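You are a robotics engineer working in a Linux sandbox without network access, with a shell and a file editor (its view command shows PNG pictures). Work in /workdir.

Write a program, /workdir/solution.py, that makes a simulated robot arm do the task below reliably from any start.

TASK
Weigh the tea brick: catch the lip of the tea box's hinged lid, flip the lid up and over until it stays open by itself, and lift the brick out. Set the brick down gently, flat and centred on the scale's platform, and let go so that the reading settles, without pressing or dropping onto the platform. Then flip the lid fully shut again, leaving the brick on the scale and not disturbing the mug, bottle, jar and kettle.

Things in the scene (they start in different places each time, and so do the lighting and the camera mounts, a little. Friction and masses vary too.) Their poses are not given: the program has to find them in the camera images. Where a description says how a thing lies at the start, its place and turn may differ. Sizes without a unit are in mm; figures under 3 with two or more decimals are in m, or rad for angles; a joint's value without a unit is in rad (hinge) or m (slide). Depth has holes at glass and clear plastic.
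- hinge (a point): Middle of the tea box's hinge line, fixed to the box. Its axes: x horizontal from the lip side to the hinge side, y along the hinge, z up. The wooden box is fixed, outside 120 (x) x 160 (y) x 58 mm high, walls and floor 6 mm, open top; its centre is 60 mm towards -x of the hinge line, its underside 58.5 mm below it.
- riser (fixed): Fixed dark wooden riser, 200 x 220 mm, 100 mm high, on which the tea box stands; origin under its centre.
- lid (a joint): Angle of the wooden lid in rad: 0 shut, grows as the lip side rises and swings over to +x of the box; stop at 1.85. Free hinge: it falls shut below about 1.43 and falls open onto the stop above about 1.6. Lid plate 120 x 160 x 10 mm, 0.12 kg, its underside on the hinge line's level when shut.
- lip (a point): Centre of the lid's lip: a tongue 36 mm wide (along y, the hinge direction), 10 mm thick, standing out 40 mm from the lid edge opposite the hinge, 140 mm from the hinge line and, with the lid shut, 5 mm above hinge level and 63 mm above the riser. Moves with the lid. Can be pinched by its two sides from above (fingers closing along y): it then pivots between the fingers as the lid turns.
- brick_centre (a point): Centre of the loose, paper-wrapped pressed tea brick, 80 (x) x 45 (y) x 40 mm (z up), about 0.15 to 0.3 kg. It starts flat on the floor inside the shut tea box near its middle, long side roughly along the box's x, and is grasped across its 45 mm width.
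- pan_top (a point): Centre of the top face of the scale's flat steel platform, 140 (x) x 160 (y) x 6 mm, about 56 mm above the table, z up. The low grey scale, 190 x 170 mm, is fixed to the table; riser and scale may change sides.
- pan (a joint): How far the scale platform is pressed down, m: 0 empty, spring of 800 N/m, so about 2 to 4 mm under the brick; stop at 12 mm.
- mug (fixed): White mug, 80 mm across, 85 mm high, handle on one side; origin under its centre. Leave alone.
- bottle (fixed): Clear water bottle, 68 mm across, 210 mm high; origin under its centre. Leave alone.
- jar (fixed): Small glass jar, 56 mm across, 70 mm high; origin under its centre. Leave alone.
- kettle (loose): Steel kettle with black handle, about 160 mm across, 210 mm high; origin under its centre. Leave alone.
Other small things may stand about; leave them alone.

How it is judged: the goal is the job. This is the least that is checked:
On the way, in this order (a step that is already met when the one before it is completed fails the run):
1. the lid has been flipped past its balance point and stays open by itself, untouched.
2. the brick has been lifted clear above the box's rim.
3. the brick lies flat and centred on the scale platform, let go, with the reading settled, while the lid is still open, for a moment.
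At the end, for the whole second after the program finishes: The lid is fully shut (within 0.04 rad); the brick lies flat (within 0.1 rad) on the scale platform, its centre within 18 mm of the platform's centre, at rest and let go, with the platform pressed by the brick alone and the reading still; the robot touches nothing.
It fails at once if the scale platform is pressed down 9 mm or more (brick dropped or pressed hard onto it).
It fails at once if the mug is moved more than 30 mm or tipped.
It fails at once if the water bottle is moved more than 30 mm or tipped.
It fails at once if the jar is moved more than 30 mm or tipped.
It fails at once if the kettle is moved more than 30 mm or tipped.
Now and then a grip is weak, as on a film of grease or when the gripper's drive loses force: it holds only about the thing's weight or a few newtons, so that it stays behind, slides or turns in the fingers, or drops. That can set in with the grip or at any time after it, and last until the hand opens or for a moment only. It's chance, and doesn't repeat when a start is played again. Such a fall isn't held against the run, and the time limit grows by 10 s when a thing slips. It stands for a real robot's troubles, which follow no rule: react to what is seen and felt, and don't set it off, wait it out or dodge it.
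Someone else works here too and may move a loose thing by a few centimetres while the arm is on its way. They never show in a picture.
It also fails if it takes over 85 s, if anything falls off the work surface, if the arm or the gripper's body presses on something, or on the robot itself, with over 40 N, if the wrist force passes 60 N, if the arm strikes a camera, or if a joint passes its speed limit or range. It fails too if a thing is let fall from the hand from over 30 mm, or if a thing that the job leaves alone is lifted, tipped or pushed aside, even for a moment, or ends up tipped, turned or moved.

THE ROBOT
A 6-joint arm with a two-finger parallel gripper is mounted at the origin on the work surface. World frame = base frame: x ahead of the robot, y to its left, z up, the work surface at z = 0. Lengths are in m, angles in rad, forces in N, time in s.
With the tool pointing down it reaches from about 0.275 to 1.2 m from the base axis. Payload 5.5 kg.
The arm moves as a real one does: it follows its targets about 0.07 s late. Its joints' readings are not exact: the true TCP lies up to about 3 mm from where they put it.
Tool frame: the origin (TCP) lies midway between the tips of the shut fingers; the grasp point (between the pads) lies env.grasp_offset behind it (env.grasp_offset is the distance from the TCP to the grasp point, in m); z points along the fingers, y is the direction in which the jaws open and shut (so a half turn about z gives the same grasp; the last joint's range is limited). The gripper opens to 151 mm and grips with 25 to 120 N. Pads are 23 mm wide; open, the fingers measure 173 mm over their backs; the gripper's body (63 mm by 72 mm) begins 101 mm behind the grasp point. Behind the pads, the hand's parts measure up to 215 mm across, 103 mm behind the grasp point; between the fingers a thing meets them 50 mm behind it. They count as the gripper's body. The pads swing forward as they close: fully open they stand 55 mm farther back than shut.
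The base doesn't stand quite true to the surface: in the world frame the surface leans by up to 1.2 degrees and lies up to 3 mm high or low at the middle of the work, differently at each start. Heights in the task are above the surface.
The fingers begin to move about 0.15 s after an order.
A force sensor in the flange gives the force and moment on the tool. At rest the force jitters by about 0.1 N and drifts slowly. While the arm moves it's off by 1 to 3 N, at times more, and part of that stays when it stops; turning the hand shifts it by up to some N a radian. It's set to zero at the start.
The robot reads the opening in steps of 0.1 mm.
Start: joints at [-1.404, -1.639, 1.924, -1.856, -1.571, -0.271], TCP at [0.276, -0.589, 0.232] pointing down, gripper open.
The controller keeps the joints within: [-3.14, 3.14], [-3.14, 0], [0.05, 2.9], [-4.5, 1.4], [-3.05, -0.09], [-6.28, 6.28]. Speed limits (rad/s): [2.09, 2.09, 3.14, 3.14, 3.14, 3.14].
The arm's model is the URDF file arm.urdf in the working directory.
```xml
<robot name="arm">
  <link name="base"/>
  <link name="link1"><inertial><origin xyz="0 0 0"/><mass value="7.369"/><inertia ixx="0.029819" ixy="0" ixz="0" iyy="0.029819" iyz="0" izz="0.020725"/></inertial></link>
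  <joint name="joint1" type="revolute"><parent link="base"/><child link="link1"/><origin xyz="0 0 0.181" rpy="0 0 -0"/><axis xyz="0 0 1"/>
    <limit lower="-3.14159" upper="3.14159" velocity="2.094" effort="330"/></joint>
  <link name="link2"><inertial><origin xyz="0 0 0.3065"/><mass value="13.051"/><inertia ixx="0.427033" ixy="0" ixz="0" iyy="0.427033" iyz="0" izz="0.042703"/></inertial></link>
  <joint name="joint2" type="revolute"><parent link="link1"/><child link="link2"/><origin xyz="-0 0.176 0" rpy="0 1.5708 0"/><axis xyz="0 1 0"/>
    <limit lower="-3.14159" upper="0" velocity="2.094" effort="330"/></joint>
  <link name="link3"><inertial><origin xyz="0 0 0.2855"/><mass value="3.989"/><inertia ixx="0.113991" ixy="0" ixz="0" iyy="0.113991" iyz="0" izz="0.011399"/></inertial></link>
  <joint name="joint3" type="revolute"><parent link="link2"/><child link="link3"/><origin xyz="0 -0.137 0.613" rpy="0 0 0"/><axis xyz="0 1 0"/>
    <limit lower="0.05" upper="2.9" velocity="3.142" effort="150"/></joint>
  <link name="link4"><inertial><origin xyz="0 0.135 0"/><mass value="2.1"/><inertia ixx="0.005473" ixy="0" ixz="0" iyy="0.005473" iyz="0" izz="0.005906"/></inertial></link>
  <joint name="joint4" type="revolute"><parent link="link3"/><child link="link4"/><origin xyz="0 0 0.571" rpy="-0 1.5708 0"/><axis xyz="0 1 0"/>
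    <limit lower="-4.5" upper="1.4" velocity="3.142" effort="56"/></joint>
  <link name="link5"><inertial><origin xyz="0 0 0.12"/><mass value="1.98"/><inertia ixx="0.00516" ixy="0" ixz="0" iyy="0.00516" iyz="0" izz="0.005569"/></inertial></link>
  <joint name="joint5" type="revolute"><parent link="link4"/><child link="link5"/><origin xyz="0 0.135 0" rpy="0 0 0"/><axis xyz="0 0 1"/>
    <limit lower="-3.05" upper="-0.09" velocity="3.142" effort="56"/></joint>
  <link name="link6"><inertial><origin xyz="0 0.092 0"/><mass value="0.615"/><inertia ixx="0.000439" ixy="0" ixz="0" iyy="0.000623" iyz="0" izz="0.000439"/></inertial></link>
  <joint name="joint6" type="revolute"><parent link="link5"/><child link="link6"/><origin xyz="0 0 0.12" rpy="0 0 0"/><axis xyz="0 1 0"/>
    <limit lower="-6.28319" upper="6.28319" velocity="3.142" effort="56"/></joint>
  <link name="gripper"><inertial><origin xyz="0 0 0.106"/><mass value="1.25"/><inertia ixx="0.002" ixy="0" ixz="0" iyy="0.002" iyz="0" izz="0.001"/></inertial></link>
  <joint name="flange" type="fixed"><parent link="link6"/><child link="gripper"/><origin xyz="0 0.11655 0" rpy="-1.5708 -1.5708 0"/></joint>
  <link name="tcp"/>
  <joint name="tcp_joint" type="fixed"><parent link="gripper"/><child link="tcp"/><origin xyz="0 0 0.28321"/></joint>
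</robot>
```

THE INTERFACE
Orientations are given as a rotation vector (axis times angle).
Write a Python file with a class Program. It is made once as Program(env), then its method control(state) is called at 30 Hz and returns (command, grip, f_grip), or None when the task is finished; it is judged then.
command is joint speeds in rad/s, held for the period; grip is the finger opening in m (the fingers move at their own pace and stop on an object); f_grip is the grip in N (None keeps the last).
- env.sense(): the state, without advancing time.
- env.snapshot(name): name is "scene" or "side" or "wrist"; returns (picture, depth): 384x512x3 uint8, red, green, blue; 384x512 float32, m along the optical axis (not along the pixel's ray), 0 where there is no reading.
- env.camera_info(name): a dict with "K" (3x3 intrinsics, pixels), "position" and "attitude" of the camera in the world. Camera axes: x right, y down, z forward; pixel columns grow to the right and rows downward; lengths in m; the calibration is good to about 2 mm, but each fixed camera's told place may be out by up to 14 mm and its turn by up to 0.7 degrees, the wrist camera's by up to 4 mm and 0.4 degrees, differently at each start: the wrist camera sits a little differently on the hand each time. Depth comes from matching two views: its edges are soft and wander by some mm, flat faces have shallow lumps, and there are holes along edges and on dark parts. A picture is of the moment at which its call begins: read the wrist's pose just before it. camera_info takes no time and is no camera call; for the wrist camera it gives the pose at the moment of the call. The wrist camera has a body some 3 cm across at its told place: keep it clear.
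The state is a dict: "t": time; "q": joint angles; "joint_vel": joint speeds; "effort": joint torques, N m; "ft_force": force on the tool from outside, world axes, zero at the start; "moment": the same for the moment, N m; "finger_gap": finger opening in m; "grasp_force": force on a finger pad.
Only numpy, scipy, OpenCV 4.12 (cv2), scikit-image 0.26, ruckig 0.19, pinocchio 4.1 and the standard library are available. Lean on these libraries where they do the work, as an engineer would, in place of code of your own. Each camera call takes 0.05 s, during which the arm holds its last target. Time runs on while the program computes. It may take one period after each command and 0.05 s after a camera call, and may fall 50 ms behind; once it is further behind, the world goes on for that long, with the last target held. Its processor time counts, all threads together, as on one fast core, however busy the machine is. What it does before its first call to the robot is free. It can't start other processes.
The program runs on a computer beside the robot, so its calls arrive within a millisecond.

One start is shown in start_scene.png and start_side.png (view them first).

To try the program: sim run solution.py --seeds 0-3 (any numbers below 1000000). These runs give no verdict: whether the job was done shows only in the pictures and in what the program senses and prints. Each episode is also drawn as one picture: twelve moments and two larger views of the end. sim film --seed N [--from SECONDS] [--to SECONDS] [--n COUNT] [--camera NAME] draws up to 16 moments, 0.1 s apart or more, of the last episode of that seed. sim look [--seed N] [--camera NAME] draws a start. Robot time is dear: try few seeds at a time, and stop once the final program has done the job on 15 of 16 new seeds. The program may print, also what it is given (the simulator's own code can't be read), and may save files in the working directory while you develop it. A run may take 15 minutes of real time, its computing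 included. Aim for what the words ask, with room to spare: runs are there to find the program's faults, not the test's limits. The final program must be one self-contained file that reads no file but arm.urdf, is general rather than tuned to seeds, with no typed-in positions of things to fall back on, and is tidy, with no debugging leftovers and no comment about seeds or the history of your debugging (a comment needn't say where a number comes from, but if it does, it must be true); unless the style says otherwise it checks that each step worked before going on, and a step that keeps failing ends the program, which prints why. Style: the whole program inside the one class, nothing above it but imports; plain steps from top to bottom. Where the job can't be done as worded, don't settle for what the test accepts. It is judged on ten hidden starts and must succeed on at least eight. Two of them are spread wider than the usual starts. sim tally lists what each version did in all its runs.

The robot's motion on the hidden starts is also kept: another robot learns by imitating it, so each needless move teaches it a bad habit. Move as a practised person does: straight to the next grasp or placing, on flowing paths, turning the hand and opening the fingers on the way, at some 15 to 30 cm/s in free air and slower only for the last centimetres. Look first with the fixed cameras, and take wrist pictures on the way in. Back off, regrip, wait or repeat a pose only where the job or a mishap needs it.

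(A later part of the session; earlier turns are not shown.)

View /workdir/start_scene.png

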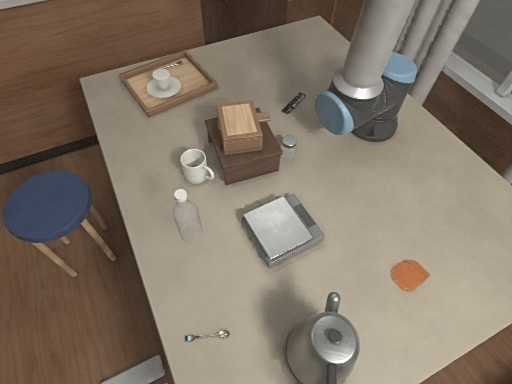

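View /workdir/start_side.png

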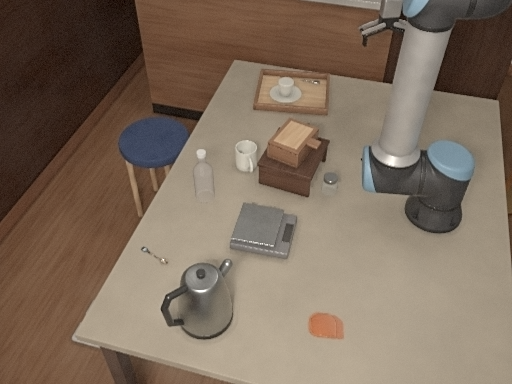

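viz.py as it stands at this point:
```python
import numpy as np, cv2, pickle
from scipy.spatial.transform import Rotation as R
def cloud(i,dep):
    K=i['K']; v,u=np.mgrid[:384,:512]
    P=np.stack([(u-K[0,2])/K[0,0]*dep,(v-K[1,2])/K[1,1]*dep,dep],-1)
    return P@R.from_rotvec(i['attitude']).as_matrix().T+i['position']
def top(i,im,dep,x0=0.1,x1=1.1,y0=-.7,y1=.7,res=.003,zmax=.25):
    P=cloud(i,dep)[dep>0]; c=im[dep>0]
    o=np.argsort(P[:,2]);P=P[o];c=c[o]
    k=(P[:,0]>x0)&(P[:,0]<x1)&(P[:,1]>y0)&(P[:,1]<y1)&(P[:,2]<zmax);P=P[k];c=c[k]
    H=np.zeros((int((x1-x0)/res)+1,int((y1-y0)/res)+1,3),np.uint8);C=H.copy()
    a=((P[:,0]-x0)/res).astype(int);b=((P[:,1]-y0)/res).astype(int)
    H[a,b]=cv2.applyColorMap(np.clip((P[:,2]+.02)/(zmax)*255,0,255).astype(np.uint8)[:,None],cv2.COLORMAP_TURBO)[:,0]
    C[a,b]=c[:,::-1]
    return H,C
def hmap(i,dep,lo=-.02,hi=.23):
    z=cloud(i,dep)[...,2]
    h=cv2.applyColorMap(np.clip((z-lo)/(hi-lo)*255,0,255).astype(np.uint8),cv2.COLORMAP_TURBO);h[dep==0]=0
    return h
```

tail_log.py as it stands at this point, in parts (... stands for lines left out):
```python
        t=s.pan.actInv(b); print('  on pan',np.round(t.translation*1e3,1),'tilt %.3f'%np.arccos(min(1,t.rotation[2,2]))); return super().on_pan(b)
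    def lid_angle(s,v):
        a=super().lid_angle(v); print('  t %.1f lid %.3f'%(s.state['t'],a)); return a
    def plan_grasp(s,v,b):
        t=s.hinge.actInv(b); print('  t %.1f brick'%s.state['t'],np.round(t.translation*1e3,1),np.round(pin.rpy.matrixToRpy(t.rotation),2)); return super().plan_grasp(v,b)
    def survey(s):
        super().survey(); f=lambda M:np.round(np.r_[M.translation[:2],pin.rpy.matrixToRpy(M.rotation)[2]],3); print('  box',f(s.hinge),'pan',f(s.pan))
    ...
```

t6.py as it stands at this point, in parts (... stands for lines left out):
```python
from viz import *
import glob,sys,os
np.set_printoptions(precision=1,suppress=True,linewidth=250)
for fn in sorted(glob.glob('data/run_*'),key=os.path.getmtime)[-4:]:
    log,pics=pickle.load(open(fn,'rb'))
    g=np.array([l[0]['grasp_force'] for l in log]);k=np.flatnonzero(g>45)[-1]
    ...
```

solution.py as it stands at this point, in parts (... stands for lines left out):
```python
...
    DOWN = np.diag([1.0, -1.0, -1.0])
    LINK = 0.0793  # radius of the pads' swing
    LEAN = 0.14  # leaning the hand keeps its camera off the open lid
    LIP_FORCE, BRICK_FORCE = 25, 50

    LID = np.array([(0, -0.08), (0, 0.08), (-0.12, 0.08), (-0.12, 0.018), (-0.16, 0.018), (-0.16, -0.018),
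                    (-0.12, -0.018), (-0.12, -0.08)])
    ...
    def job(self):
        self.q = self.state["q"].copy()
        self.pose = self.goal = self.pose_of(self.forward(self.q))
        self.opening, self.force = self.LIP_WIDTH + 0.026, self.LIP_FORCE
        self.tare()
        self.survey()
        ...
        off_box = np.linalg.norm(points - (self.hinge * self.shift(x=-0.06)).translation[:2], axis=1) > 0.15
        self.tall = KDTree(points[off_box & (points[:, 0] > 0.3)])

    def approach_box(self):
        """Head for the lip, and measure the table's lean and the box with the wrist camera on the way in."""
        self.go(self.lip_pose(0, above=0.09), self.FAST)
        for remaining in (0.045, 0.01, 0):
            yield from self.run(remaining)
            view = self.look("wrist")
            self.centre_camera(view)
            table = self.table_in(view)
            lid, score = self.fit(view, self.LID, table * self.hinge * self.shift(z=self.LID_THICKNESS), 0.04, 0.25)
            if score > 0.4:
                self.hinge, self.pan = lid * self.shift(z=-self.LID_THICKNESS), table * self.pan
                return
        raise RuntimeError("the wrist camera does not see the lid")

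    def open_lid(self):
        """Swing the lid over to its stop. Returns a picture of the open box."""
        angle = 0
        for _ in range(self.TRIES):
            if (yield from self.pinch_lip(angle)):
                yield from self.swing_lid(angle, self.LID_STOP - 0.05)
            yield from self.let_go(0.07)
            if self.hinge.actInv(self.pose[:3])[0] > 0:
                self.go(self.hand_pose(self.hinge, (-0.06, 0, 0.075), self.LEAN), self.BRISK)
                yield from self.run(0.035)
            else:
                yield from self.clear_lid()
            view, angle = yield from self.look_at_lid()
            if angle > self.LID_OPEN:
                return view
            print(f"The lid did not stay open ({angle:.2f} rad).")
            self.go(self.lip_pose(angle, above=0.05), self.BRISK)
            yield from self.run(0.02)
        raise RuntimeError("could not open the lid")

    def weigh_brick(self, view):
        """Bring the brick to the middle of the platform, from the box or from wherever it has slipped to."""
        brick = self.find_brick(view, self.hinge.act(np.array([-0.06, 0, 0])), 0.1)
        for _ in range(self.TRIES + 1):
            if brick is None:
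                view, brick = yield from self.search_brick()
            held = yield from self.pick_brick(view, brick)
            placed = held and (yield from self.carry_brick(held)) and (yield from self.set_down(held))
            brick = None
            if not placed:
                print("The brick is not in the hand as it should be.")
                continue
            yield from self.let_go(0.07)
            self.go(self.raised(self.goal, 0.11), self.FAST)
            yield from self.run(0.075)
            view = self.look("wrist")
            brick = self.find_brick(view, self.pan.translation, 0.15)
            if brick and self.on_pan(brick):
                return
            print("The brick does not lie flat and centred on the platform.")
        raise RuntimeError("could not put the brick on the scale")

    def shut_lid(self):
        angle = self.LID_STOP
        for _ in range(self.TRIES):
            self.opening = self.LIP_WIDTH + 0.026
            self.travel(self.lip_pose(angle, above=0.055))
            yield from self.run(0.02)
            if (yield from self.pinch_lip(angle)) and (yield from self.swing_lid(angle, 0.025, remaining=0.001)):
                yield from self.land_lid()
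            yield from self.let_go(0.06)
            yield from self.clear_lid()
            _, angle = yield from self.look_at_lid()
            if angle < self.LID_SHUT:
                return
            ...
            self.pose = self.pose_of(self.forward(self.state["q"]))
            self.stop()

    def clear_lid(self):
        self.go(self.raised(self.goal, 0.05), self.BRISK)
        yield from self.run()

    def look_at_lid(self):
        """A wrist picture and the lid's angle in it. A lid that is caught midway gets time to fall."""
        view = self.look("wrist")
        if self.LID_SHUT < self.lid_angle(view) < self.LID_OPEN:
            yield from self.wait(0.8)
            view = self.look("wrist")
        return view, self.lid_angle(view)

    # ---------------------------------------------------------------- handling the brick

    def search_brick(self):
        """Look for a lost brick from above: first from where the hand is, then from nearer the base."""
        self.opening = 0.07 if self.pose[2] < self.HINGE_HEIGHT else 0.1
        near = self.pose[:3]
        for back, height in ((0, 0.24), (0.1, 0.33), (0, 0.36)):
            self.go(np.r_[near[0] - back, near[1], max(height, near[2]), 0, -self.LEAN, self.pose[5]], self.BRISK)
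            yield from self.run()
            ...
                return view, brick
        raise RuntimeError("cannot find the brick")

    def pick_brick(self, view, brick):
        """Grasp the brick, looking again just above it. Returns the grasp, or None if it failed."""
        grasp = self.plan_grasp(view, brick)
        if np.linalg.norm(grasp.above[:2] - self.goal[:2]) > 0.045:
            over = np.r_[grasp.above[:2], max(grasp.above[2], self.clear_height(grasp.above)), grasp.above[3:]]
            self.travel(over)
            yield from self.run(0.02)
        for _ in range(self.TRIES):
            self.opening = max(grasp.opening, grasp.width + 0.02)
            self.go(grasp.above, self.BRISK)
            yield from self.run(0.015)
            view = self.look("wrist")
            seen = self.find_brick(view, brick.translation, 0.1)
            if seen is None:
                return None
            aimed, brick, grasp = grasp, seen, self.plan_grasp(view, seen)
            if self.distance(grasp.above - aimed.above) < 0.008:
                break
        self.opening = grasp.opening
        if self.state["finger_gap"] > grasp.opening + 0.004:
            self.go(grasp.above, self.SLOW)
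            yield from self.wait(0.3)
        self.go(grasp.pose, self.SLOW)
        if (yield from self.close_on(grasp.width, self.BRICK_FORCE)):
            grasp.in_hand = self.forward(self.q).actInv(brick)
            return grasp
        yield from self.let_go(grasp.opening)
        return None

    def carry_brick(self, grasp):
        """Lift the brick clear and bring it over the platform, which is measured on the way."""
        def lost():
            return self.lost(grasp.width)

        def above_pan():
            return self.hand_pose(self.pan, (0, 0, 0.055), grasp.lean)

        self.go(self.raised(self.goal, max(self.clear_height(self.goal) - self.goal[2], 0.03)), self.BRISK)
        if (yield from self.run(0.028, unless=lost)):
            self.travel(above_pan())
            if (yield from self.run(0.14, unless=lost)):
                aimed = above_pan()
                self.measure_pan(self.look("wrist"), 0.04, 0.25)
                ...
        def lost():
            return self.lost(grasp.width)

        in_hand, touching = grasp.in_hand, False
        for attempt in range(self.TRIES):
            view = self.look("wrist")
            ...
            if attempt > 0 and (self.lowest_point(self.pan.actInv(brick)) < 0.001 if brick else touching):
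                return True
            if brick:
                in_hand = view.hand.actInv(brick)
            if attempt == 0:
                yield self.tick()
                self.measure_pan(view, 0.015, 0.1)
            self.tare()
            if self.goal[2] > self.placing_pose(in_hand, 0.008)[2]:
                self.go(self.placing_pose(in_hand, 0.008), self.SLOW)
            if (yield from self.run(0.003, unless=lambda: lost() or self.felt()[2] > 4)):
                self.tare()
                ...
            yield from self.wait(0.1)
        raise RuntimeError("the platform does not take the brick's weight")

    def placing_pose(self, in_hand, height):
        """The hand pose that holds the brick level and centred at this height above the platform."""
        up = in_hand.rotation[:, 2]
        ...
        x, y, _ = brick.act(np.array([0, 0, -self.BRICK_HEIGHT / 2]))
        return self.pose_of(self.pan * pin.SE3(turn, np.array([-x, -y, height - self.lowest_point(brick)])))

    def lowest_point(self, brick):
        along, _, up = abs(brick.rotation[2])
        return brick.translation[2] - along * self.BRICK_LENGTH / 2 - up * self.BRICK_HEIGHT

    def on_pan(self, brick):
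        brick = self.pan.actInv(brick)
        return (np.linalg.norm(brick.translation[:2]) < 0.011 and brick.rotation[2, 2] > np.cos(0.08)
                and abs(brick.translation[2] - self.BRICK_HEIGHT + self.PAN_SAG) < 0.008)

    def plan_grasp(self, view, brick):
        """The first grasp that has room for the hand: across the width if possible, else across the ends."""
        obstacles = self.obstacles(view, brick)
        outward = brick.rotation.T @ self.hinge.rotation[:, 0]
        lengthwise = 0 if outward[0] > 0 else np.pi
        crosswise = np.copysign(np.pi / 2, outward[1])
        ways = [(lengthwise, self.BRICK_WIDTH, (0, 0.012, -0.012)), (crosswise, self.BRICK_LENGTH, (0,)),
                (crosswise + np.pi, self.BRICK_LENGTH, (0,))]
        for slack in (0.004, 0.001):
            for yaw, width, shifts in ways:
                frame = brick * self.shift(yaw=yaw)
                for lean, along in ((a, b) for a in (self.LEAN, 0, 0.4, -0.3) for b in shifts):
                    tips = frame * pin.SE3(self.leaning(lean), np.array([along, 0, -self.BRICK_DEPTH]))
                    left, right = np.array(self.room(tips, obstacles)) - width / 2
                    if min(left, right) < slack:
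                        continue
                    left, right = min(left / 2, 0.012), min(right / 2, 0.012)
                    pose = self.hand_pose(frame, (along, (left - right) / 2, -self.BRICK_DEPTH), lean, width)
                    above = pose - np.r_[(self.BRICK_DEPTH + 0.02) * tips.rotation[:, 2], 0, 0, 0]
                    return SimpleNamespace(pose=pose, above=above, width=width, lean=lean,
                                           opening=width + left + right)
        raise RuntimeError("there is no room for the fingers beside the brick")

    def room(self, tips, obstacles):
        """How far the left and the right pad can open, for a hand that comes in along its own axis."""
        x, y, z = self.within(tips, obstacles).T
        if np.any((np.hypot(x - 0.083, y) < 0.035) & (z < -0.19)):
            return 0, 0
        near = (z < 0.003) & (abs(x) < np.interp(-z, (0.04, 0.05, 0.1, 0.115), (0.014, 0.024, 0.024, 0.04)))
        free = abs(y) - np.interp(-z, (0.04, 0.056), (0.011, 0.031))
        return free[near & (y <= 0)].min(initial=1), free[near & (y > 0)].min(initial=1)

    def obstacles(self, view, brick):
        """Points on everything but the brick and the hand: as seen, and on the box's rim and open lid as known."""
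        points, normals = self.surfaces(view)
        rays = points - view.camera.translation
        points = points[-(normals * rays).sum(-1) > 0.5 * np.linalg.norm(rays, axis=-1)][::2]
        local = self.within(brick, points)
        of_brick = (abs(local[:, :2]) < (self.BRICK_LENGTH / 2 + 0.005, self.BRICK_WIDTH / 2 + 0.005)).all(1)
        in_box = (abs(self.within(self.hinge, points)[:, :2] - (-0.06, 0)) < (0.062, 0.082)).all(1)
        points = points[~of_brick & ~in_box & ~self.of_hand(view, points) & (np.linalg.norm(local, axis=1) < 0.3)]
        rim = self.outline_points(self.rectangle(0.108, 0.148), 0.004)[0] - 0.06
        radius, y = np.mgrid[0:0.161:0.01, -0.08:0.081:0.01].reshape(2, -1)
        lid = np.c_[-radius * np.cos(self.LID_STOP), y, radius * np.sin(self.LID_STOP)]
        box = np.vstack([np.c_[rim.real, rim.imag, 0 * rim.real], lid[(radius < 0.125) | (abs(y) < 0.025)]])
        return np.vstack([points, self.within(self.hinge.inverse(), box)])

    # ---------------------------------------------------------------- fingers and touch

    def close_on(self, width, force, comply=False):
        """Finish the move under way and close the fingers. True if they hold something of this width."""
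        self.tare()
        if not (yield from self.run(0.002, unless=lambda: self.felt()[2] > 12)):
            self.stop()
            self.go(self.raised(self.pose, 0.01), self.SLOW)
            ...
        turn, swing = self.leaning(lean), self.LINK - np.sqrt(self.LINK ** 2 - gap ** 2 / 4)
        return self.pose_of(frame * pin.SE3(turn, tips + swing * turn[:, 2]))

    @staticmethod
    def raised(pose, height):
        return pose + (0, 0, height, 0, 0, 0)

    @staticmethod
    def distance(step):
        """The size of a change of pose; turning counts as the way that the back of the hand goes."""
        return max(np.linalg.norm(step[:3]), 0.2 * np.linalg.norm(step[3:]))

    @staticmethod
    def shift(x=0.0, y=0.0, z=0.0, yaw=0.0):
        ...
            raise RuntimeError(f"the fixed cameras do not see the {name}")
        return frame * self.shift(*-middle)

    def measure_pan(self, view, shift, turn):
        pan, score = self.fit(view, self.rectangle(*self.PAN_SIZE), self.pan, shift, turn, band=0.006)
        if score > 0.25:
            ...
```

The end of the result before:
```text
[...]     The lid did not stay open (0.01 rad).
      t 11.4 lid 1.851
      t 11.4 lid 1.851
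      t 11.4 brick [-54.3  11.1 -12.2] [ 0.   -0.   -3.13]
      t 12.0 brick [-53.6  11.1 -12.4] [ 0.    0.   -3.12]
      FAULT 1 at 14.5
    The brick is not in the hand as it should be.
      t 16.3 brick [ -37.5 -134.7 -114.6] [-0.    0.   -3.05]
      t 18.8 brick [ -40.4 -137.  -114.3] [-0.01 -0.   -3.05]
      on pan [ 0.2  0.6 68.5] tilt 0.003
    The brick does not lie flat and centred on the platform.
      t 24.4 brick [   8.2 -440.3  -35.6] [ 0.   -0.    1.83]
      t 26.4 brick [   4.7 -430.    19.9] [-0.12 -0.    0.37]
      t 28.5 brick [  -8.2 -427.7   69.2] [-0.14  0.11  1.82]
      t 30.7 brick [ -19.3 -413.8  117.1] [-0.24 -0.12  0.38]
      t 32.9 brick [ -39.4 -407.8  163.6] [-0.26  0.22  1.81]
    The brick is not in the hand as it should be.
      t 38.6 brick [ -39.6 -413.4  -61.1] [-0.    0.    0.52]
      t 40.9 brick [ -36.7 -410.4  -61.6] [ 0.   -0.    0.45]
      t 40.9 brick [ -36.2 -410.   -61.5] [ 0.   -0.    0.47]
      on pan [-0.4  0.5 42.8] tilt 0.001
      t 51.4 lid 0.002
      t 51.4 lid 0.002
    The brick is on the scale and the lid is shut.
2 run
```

```bash
cd /workdir; python3 plot.py data/run_5373575574.pkl; cp m.png m1.png; python3 plot.py data/run_5373575578.pkl
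```

View /workdir/m1.png

View /workdir/m.png

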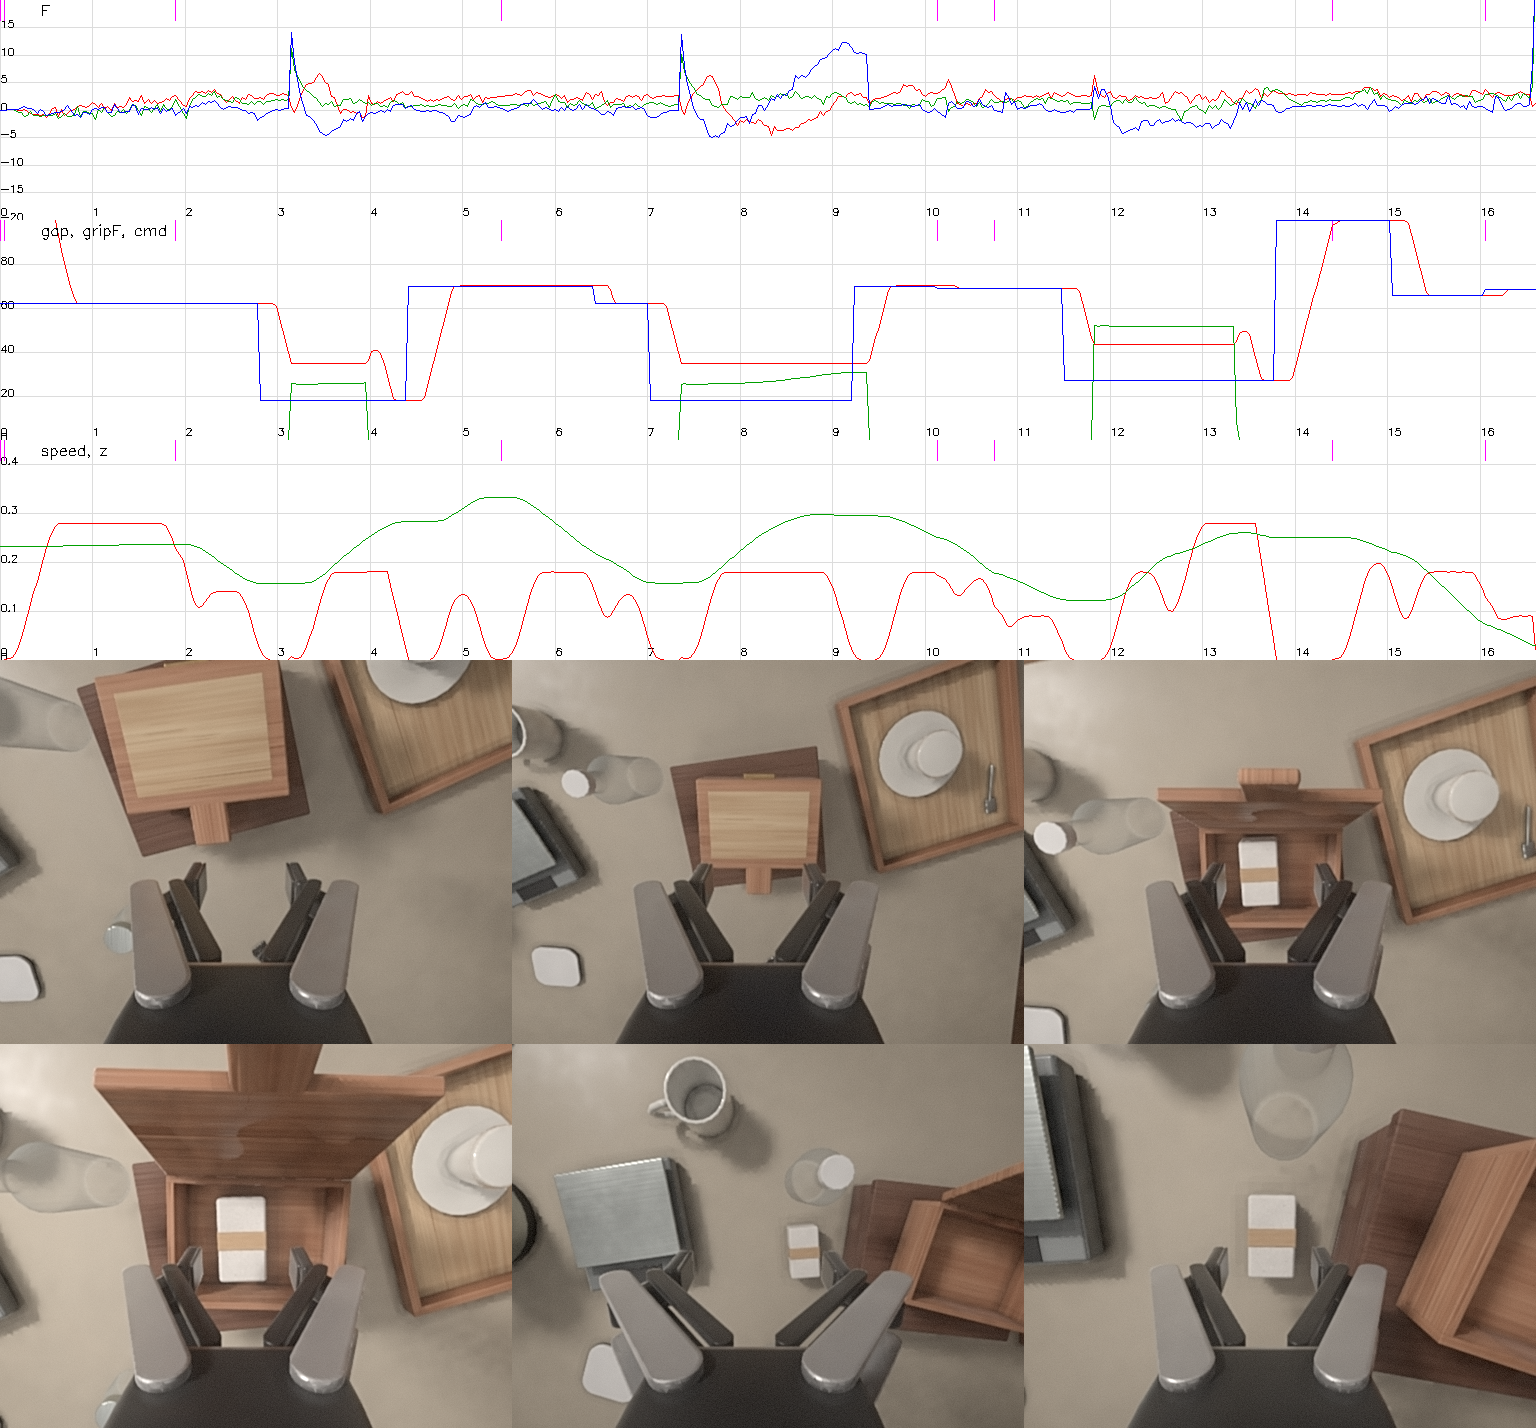

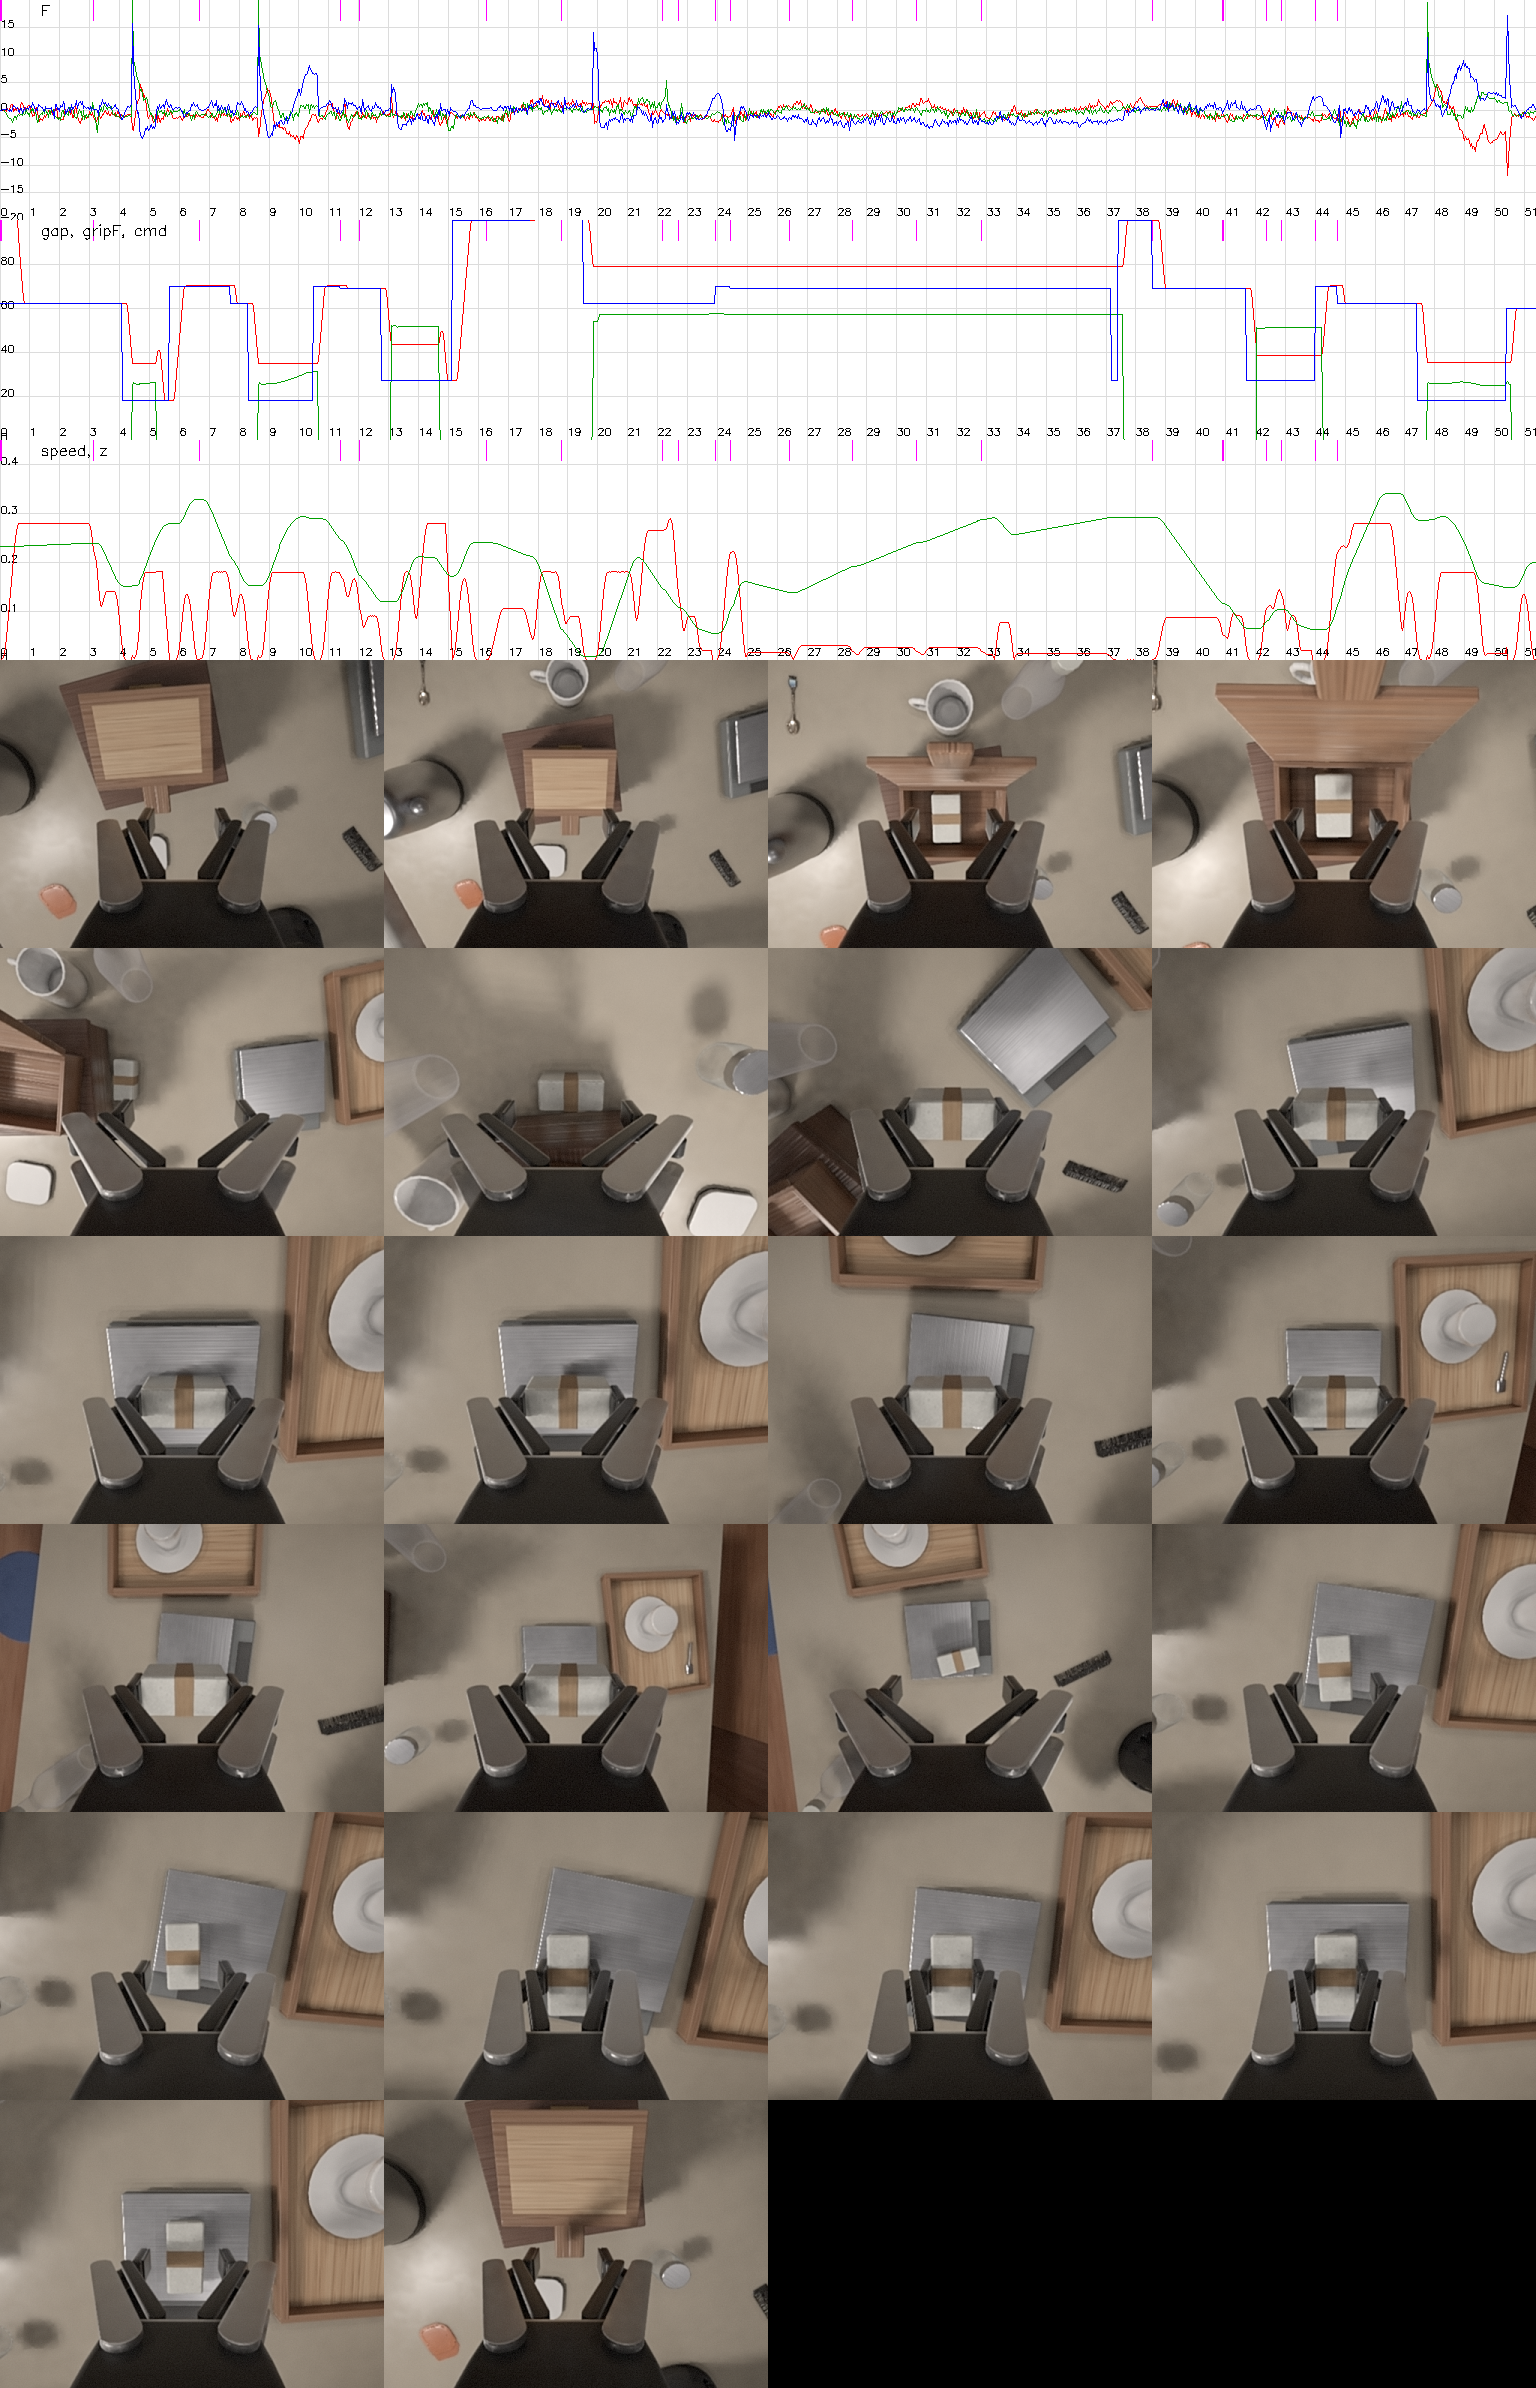

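```bash
cd /workdir; python3 - <<'E'
s=open('solution.py').read()
def rep(a,b):
    global s
    assert s.count(a)==1,a
    s=s.replace(a,b)
def between(a,b,new):
    global s
    i=s.index(a);j=s.index(b,i);s=s[:i]+new+s[j:]
between('    def approach_box(','    def shut_lid(','''    def approach_box(self):
        """Head for the lip, and measure the table's lean and the box with the wrist camera on the way in."""
        self.go(self.lip_pose(0, above=0.09), self.FAST)
        yield from self.run(0.045)
        view = self.look("wrist")
        self.centre_camera(view)
        self.table = self.table_in(view)
        self.hinge, self.pan = self.table * self.hinge, self.table * self.pan
        if not self.measure_box(view):
            yield from self.run()
            view = self.look("wrist")
            if not self.measure_box(view):
                raise RuntimeError("the wrist camera does not see the lid")
        under_box = self.hinge * self.shift(x=-0.06, z=self.RISER_HEIGHT - self.HINGE_HEIGHT)
        self.riser, _ = self.fit(view, self.rectangle(*self.RISER_SIZE), under_box, 0.015, 0.75, cell=0.002)

    def open_lid(self):
        """Swing the lid over to its stop. Returns a picture of the open box."""
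        angle = 0
        for _ in range(self.TRIES):
            if (yield from self.pinch_lip(angle)):
                yield from self.swing_lid(angle, self.LID_STOP - 0.05)
            yield from self.let_go(self.BRICK_WIDTH + self.PLAY)
            if self.hinge.actInv(self.pose[:3])[0] > 0:
                self.go(self.hand_pose(self.hinge, (-0.06, 0, 0.075), self.LEAN), self.BRISK)
                yield from self.run(0.035)
            view, angle = yield from self.look_at_lid()
            if angle > self.LID_OPEN:
                return view
            print(f"The lid did not stay open ({angle:.2f} rad).")
            if angle < self.LID_SHUT:
                self.measure_box(view)
            if self.distance(self.lip_pose(angle) - self.goal) > 0.03:
                self.go(self.lip_pose(angle, above=0.05), self.BRISK)
                yield from self.run(0.02)
        raise RuntimeError("could not open the lid")

    def weigh_brick(self, view):
        """Bring the brick to the middle of the platform, from the box or from wherever it has slipped to."""
        brick = self.find_brick(view, self.hinge.act(np.array([-0.06, 0, 0])), 0.1)
        for _ in range(self.TRIES + 1):
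            if not brick:
                view, brick = yield from self.search_brick()
            grasp = yield from self.pick_brick(view, brick)
            if not (grasp and (yield from self.carry_brick(grasp)) and (yield from self.set_down(grasp))):
                print("The brick is not in the hand.")
                brick = None
                continue
            yield from self.let_go(grasp.width + self.PLAY)
            self.go(self.raised(self.goal, 0.11), self.FAST)
            yield from self.run(0.075)
            view = self.look("wrist")
            brick = self.find_brick(view, self.pan.translation, 0.15)
            if brick and self.on_pan(brick):
                return
            print("The brick does not lie flat and centred on the platform.")
            brick = None
        raise RuntimeError("could not put the brick on the scale")

''')
rep('''            yield from self.let_go(0.06)
            yield from self.clear_lid()
''','''            yield from self.let_go(self.LIP_WIDTH + self.PLAY)
            self.go(self.raised(self.goal, 0.05), self.BRISK)
            yield from self.run()
''')
between('    def clear_lid(','    # ---------------------------------------------------------------- handling the brick','''    def look_at_lid(self):
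        """A wrist picture and the lid's angle in it. A lid that is caught midway gets time to fall."""
        view = self.look("wrist")
        angle = self.lid_angle(view)
        if self.LID_SHUT < angle < self.LID_OPEN:
            yield from self.wait(0.8)
            view = self.look("wrist")
            angle = self.lid_angle(view)
        return view, angle

''')
s=s.replace('self.LIP_WIDTH + 0.026','self.LIP_WIDTH + self.PLAY')
rep('''    LIP_FORCE, BRICK_FORCE = 25, 50
''','''    ROLL_LEAN = -0.75  # the hand's lean when it takes a brick that has to be rolled off its side
    PLAY = 0.024  # how much wider than a thing the fingers open
    LIP_FORCE, BRICK_FORCE = 25, 50
''')
rep('''    PAN_SIZE,''','''    RISER_SIZE, RISER_HEIGHT = (0.2, 0.22), 0.1
    PAN_SIZE,''')
between('    def pick_brick(','    def carry_brick(','''    def pick_brick(self, view, brick):
        """Grasp the brick, looking again just above it. Returns the grasp, or None if it failed."""
        obstacles = np.vstack([self.known_obstacles(), self.seen_obstacles(view, brick)])
        grasp = self.plan_grasp(brick, obstacles)
        for _ in range(self.TRIES):
            self.opening = max(grasp.opening, grasp.width + 0.02)
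            yield from self.approach_brick(grasp.above, brick)
            if grasp.rolls:
                break
            view = self.look("wrist")
            brick = self.find_brick(view, brick.translation, 0.1)
            if not brick:
                return None
            obstacles = np.vstack([obstacles, self.seen_obstacles(view, brick)])
            aimed, grasp = grasp, self.plan_grasp(brick, obstacles)
            if self.distance(grasp.above - aimed.above) < 0.008:
                break
        else:
            return None
        self.opening = grasp.opening
        if self.state["finger_gap"] > grasp.opening + 0.004:
            self.go(grasp.above, self.SLOW)
            yield from self.wait(0.3)
        self.go(grasp.pose, self.SLOW)
        if (yield from self.close_on(grasp.width, self.BRICK_FORCE)):
            return grasp
        yield from self.let_go(grasp.opening)
        return None

    def approach_brick(self, above, brick):
        """Go straight to a brick that is close by or in the box; come down from on high to any other."""
        if self.distance(above - self.goal) > (0.12 if self.in_box(brick.translation) else 0.04):
            if self.goal[2] < self.clear_height(self.goal):
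                self.go(self.at_height(self.goal, self.clear_height(self.goal)), self.BRISK)
                yield from self.run(0.02)
            self.travel(self.at_height(above, max(above[2], self.clear_height(above))))
            yield from self.run(0.02)
        self.go(above, self.BRISK)
        yield from self.run(0.015)

''')
rep('self.hand_pose(self.pan, (0, 0, 0.055), grasp.lean)','self.hand_pose(self.pan * self.shift(yaw=grasp.heading), (0, 0, 0.055), grasp.lean, grasp.width)')
rep('self.go(self.raised(self.goal, max(self.clear_height(self.goal) - self.goal[2], 0.03)), self.BRISK)','self.go(self.at_height(self.goal, max(self.clear_height(self.goal), self.goal[2] + 0.045)), self.BRISK)')
rep('in_hand, touching = grasp.in_hand, False','touching = False')
rep('                in_hand = view.hand.actInv(brick)','                grasp.in_hand = view.hand.actInv(brick)')
s=s.replace('placing_pose(in_hand,','placing_pose(grasp,')
rep('self.measure_pan(view, 0.015, 0.1)','self.measure_pan(view, 0.025, 0.15)')
between('    def placing_pose(','    def lowest_point(','''    def placing_pose(self, grasp, height):
        """The hand pose that holds the brick level and centred at this height above the platform."""
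        up = grasp.in_hand.rotation[:, 2]
        turn = self.leaning(np.clip(np.arctan2(up[0], -up[2]), grasp.lean - 0.5, min(grasp.lean + 0.45, 0.95)))
        brick = pin.SE3(turn, np.zeros(3)) * grasp.in_hand
        x, y, _ = brick.act(np.array([0, 0, -self.BRICK_HEIGHT / 2]))
        hand = pin.SE3(turn, np.array([-x, -y, height - self.lowest_point(brick)]))
        return self.pose_of(self.pan * self.shift(yaw=grasp.heading) * hand)

''')
between('    def on_pan(','    def room(','''    def on_pan(self, brick):
        local = self.pan.actInv(brick)
        return (np.linalg.norm(local.translation[:2]) < 0.011 and local.rotation[2, 2] > np.cos(0.08)
                and abs(local.translation[2] + self.PAN_SAG - self.BRICK_HEIGHT) < 0.008 and not self.on_side(brick))

    def on_side(self, brick):
        """Whether a brick on the table or the platform stands as high as it is wide."""
        over_pan = self.pan.actInv(brick.translation)
        on_platform = (abs(over_pan[:2]) < np.array(self.PAN_SIZE) / 2).all()
        height = over_pan[2] + self.PAN_SAG if on_platform else self.table.actInv(brick.translation)[2]
        return brick.rotation[2, 2] > np.cos(0.08) and -0.0023 < height - self.BRICK_WIDTH < 0.004

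    def in_box(self, points):
        return (abs(self.within(self.hinge, points)[..., :2] - (-0.06, 0)) < (0.062, 0.082)).all(-1)

    def plan_grasp(self, brick, obstacles):
        """The first grasp that has room for the hand: across the width if possible, else across the ends.

        A brick on its side is taken across the ends with the hand leaning over, to be set down a quarter turn on.
        The grasp's heading and lean are those of the hand over the platform.
        """
        outward = brick.rotation.T @ self.hinge.rotation[:, 0]
        lengthwise, crosswise = (0 if outward[0] > 0 else np.pi), np.copysign(np.pi / 2, outward[1])
        leans = (self.LEAN, 0, 0.4, -0.3)
        ways = [(lengthwise, self.BRICK_WIDTH, lean, along) for lean in leans for along in (0, 0.012, -0.012)]
        ways += [(yaw, self.BRICK_LENGTH, lean, 0) for lean in leans for yaw in (crosswise, -crosswise)]
        if self.on_side(brick):
            off_box = np.copysign(np.pi / 2, -brick.actInv(self.riser.translation)[1])
            ways = [(yaw, self.BRICK_LENGTH, self.ROLL_LEAN, 0) for yaw in (off_box, -off_box)] + ways
        for slack in (0.004, 0.001):
            for yaw, width, lean, along in ways:
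                frame = brick * self.shift(x=along, yaw=yaw)
                left, right = self.room(frame, -self.BRICK_DEPTH, lean, obstacles) - width / 2
                if min(left, right) < slack:
                    continue
                left, right = min(left, self.PLAY) / 2, min(right, self.PLAY) / 2
                pose = self.hand_pose(frame, (0, (left - right) / 2, -self.BRICK_DEPTH), lean, width)
                hand = pin.SE3(frame.rotation @ self.leaning(lean), pose[:3])
                grasp = SimpleNamespace(pose=pose, above=self.pose_of(hand * self.shift(z=-self.BRICK_DEPTH - 0.02)),
                                        width=width, opening=width + left + right, in_hand=hand.actInv(brick),
                                        heading=0, lean=lean, rolls=lean == self.ROLL_LEAN)
                if grasp.rolls:
                    self.plan_roll(grasp, hand.actInv(frame), obstacles)
                return grasp
        raise RuntimeError("there is no room for the fingers beside the brick")

    def plan_roll(self, grasp, top_in_hand, obstacles):
        """Make the brick's face on the camera's side its upper one, and find room for the hand at the scale."""
        side = pin.SE3(pin.rpy.rpyToMatrix(0, np.pi / 2, 0), np.array([self.BRICK_HEIGHT, 0, -self.BRICK_WIDTH]) / 2)
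        grasp.in_hand = top_in_hand * side * self.shift(yaw=np.pi / 2)
        grasp.lean += np.pi / 2
        for grasp.heading in sorted(np.arange(-6, 7) * np.pi / 8, key=lambda yaw: abs(yaw - grasp.pose[5])):
            frame = self.pan * self.shift(yaw=grasp.heading)
            if self.room(frame, self.BRICK_HEIGHT / 2, grasp.lean, obstacles).min() > grasp.width / 2 + 0.035:
                return
        raise RuntimeError("the brick lies on its side and there is no room to roll it over")

''')
between('    def room(','    # ---------------------------------------------------------------- fingers','''    def room(self, frame, height, lean, obstacles):
        """How far the left and the right pad can open when the hand comes in along its own axis to this spot."""
        tips = frame * pin.SE3(self.leaning(lean), np.array([0, 0, height]))
        x, y, z = self.within(tips, obstacles).T
        wrist_by_base = np.linalg.norm(tips.act(np.array([0, 0, -0.4]))[:2]) < 0.3 + 0.1 * max(lean - 0.2, 0)
        if wrist_by_base or np.any((np.hypot(x - 0.083, y) < 0.035) & (z < -0.19)):
            return np.zeros(2)
        thickness = np.interp(-z, (0.04, 0.05, 0.1, 0.115, 0.25), (0.014, 0.024, 0.024, 0.04, 0.065))
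        near = (z < 0.003) & (abs(x) < thickness)
        free = abs(y) - np.interp(-z, (0.04, 0.056), (0.011, 0.031))
        return np.array([free[near & (y <= 0)].min(initial=1), free[near & (y > 0)].min(initial=1)])

    def known_obstacles(self):
        """Points on the box's rim, the open lid, the riser's edge and the tall things."""
        def edge(frame, length, width):
            points = self.outline_points(self.rectangle(length, width), 0.004)[0]
            return self.within(frame.inverse(), np.c_[points.real, points.imag, np.zeros(len(points))])

        radius, y = np.mgrid[0:0.161:0.01, -0.08:0.081:0.01].reshape(2, -1)
        lid = np.c_[-radius * np.cos(self.LID_STOP), y, radius * np.sin(self.LID_STOP)]
        lid = self.within(self.hinge.inverse(), lid[(radius < 0.125) | (abs(y) < 0.025)])
        rim = self.hinge * self.shift(x=-0.06)
        spots = np.unique(self.tall.data.round(2), axis=0)
        tall = [np.c_[spots, np.full(len(spots), height)] for height in np.linspace(0.03, self.TALLEST, 5)]
        return np.vstack([lid, edge(rim, 0.108, 0.148), edge(rim, 0.12, 0.16), edge(self.riser, *self.RISER_SIZE), *tall])

    def seen_obstacles(self, view, brick):
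        """Points on surfaces that face the camera, other than those of the brick, the box and the hand."""
        points, normals = self.surfaces(view)
        rays = points - view.camera.translation
        points = points[-(normals * rays).sum(-1) > 0.5 * np.linalg.norm(rays, axis=-1)][::2]
        points = points[points[:, 2] > 0.02]
        outside = abs(self.within(brick, points)[:, :2]) - (self.BRICK_LENGTH / 2, self.BRICK_WIDTH / 2)
        return points[(outside > 0.005).any(1) & ~self.in_box(points) & ~self.of_hand(view, points)]

''')
rep('''    @staticmethod
    def distance(''','''    @staticmethod
    def at_height(pose, height):
        return np.r_[pose[:2], height, pose[3:]]

    @staticmethod
    def distance(''')
rep('''    def measure_pan(''','''    def measure_box(self, view):
        lid, score = self.fit(view, self.LID, self.hinge * self.shift(z=self.LID_THICKNESS), 0.04, 0.25)
        if score > 0.4:
            self.hinge = lid * self.shift(z=-self.LID_THICKNESS)
        return score > 0.4

    def measure_pan(''')
rep('''        self.opening = 0.07 if self.pose[2] < self.HINGE_HEIGHT else 0.1
        near = self.pose[:3]
''','''        if self.pose[2] < self.clear_height(self.pose) - 0.02:
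            self.opening = max(self.opening, self.BRICK_WIDTH + 0.01)
            self.go(self.at_height(self.goal, self.clear_height(self.goal)), self.BRISK)
            yield from self.run(0.025)
        self.opening, near = 0.1, self.goal[:3]
''')
open('solution.py','w').write(s)
t=open('tail_log.py').read().replace('def plan_grasp(s,v,b):','def plan_grasp(s,b,v):').replace("return super().plan_grasp(v,b)","g=super().plan_grasp(b,v); print('     w %.3f open %.3f lean %.2f head %.2f yaw %.2f'%(g.width,g.opening,g.lean,g.heading,g.pose[5])); return g")
open('tail_log.py','w').write(t)
E
cat > t8.py <<'E'
from viz import *
from solution import Program
import glob,pinocchio as pin
class Env:
    def camera_info(s,n): return s.d[n][1]
    def snapshot(s,n): return s.d[n][2:4]
    def sense(s): return s.d['wrist'][4]
def load(fn):
    log,pics=pickle.load(open(fn,'rb'))
    e=Env();e.d=dict(scene=pics[0],side=pics[1],wrist=pics[2]);p=Program(e);p.survey()
    p.goal=p.pose=np.zeros(6);p.go=lambda *a:0
    list(p.approach_box());return p,e,pics
if __name__=='__main__':
  T=[]
  for fn in sorted(glob.glob('data/run_*'))[2:]:
    p,e,pics=load(fn);v=p.look('wrist');im=v.picture[...,::-1].copy()
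    P=p.within(v.camera,p.within(p.riser.inverse(),np.c_[p.rectangle(.2,.22),np.zeros(4)]))@v.K.T
    cv2.polylines(im,[np.int32(P[:,:2]/P[:,2:])],True,(0,255,0));T.append(im[:260,60:420])
  cv2.imwrite('m.png',np.vstack([np.hstack(T[i:i+4]) for i in range(0,16,4)]))
  for fn,k in(('data/run_5373575574.pkl',6),('data/run_5373575578.pkl',6)):
    p,e,pics=load(fn);e.d['wrist']=pics[k];v=p.look('wrist');b=p.find_brick(v,v.hand.translation,.35)
    g=p.plan_grasp(b,np.vstack([p.known_obstacles(),p.seen_obstacles(v,b)]));print(p.on_side(b),p.table.actInv(b.translation),g)
E
python3 t8.py
```

View /workdir/m.png

```text
False [ 0.58344116 -0.04498635  0.04027429] namespace(pose=array([ 0.58344259, -0.04108017,  0.01500768, -0.02253941, -0.13475277,
        0.15718766]), above=array([ 0.57704197, -0.04102215,  0.06156978, -0.02253941, -0.13475277,
        0.15718766]), width=0.045, opening=np.float64(0.06071101705754002), in_hand=SE3(array([[ 9.90215996e-01,  0.00000000e+00,  1.39543115e-01,  3.76766410e-03],[ 3.47622322e-17, -1.00000000e+00,  0.00000000e+00,  4.14449147e-03],[ 1.39543115e-01,  0.00000000e+00, -9.90215996e-01, -2.99947903e-02],[ 0.00000000e+00,  0.00000000e+00,  0.00000000e+00,  1.00000000e+00]])), heading=0, lean=0.14, rolls=False)
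True [0.56912593 0.01766718 0.04424596] namespace(pose=array([ 0.57010792,  0.02499714,  0.01028383,  0.00716175,  0.7657108 ,
       -1.6805766 ]), above=array([ 0.56620471, -0.0073424 ,  0.04416478,  0.00716175,  0.7657108 ,
       -1.6805766 ]), width=0.08, opening=0.104, in_hand=SE3(array([[ 1.28369123e-16, -6.81638760e-01,  7.31688869e-01,  1.15664030e-02],[-1.00000000e+00, -2.22044605e-16,  1.26580604e-17, -1.75006494e-17],[ 1.66804375e-16, -7.31688869e-01, -6.81638760e-01, -2.77528259e-02],[ 0.00000000e+00,  0.00000000e+00,  0.00000000e+00,  1.00000000e+00]])), heading=np.float64(-1.5707963267948966), lean=0.8207963267948966, rolls=True)
```

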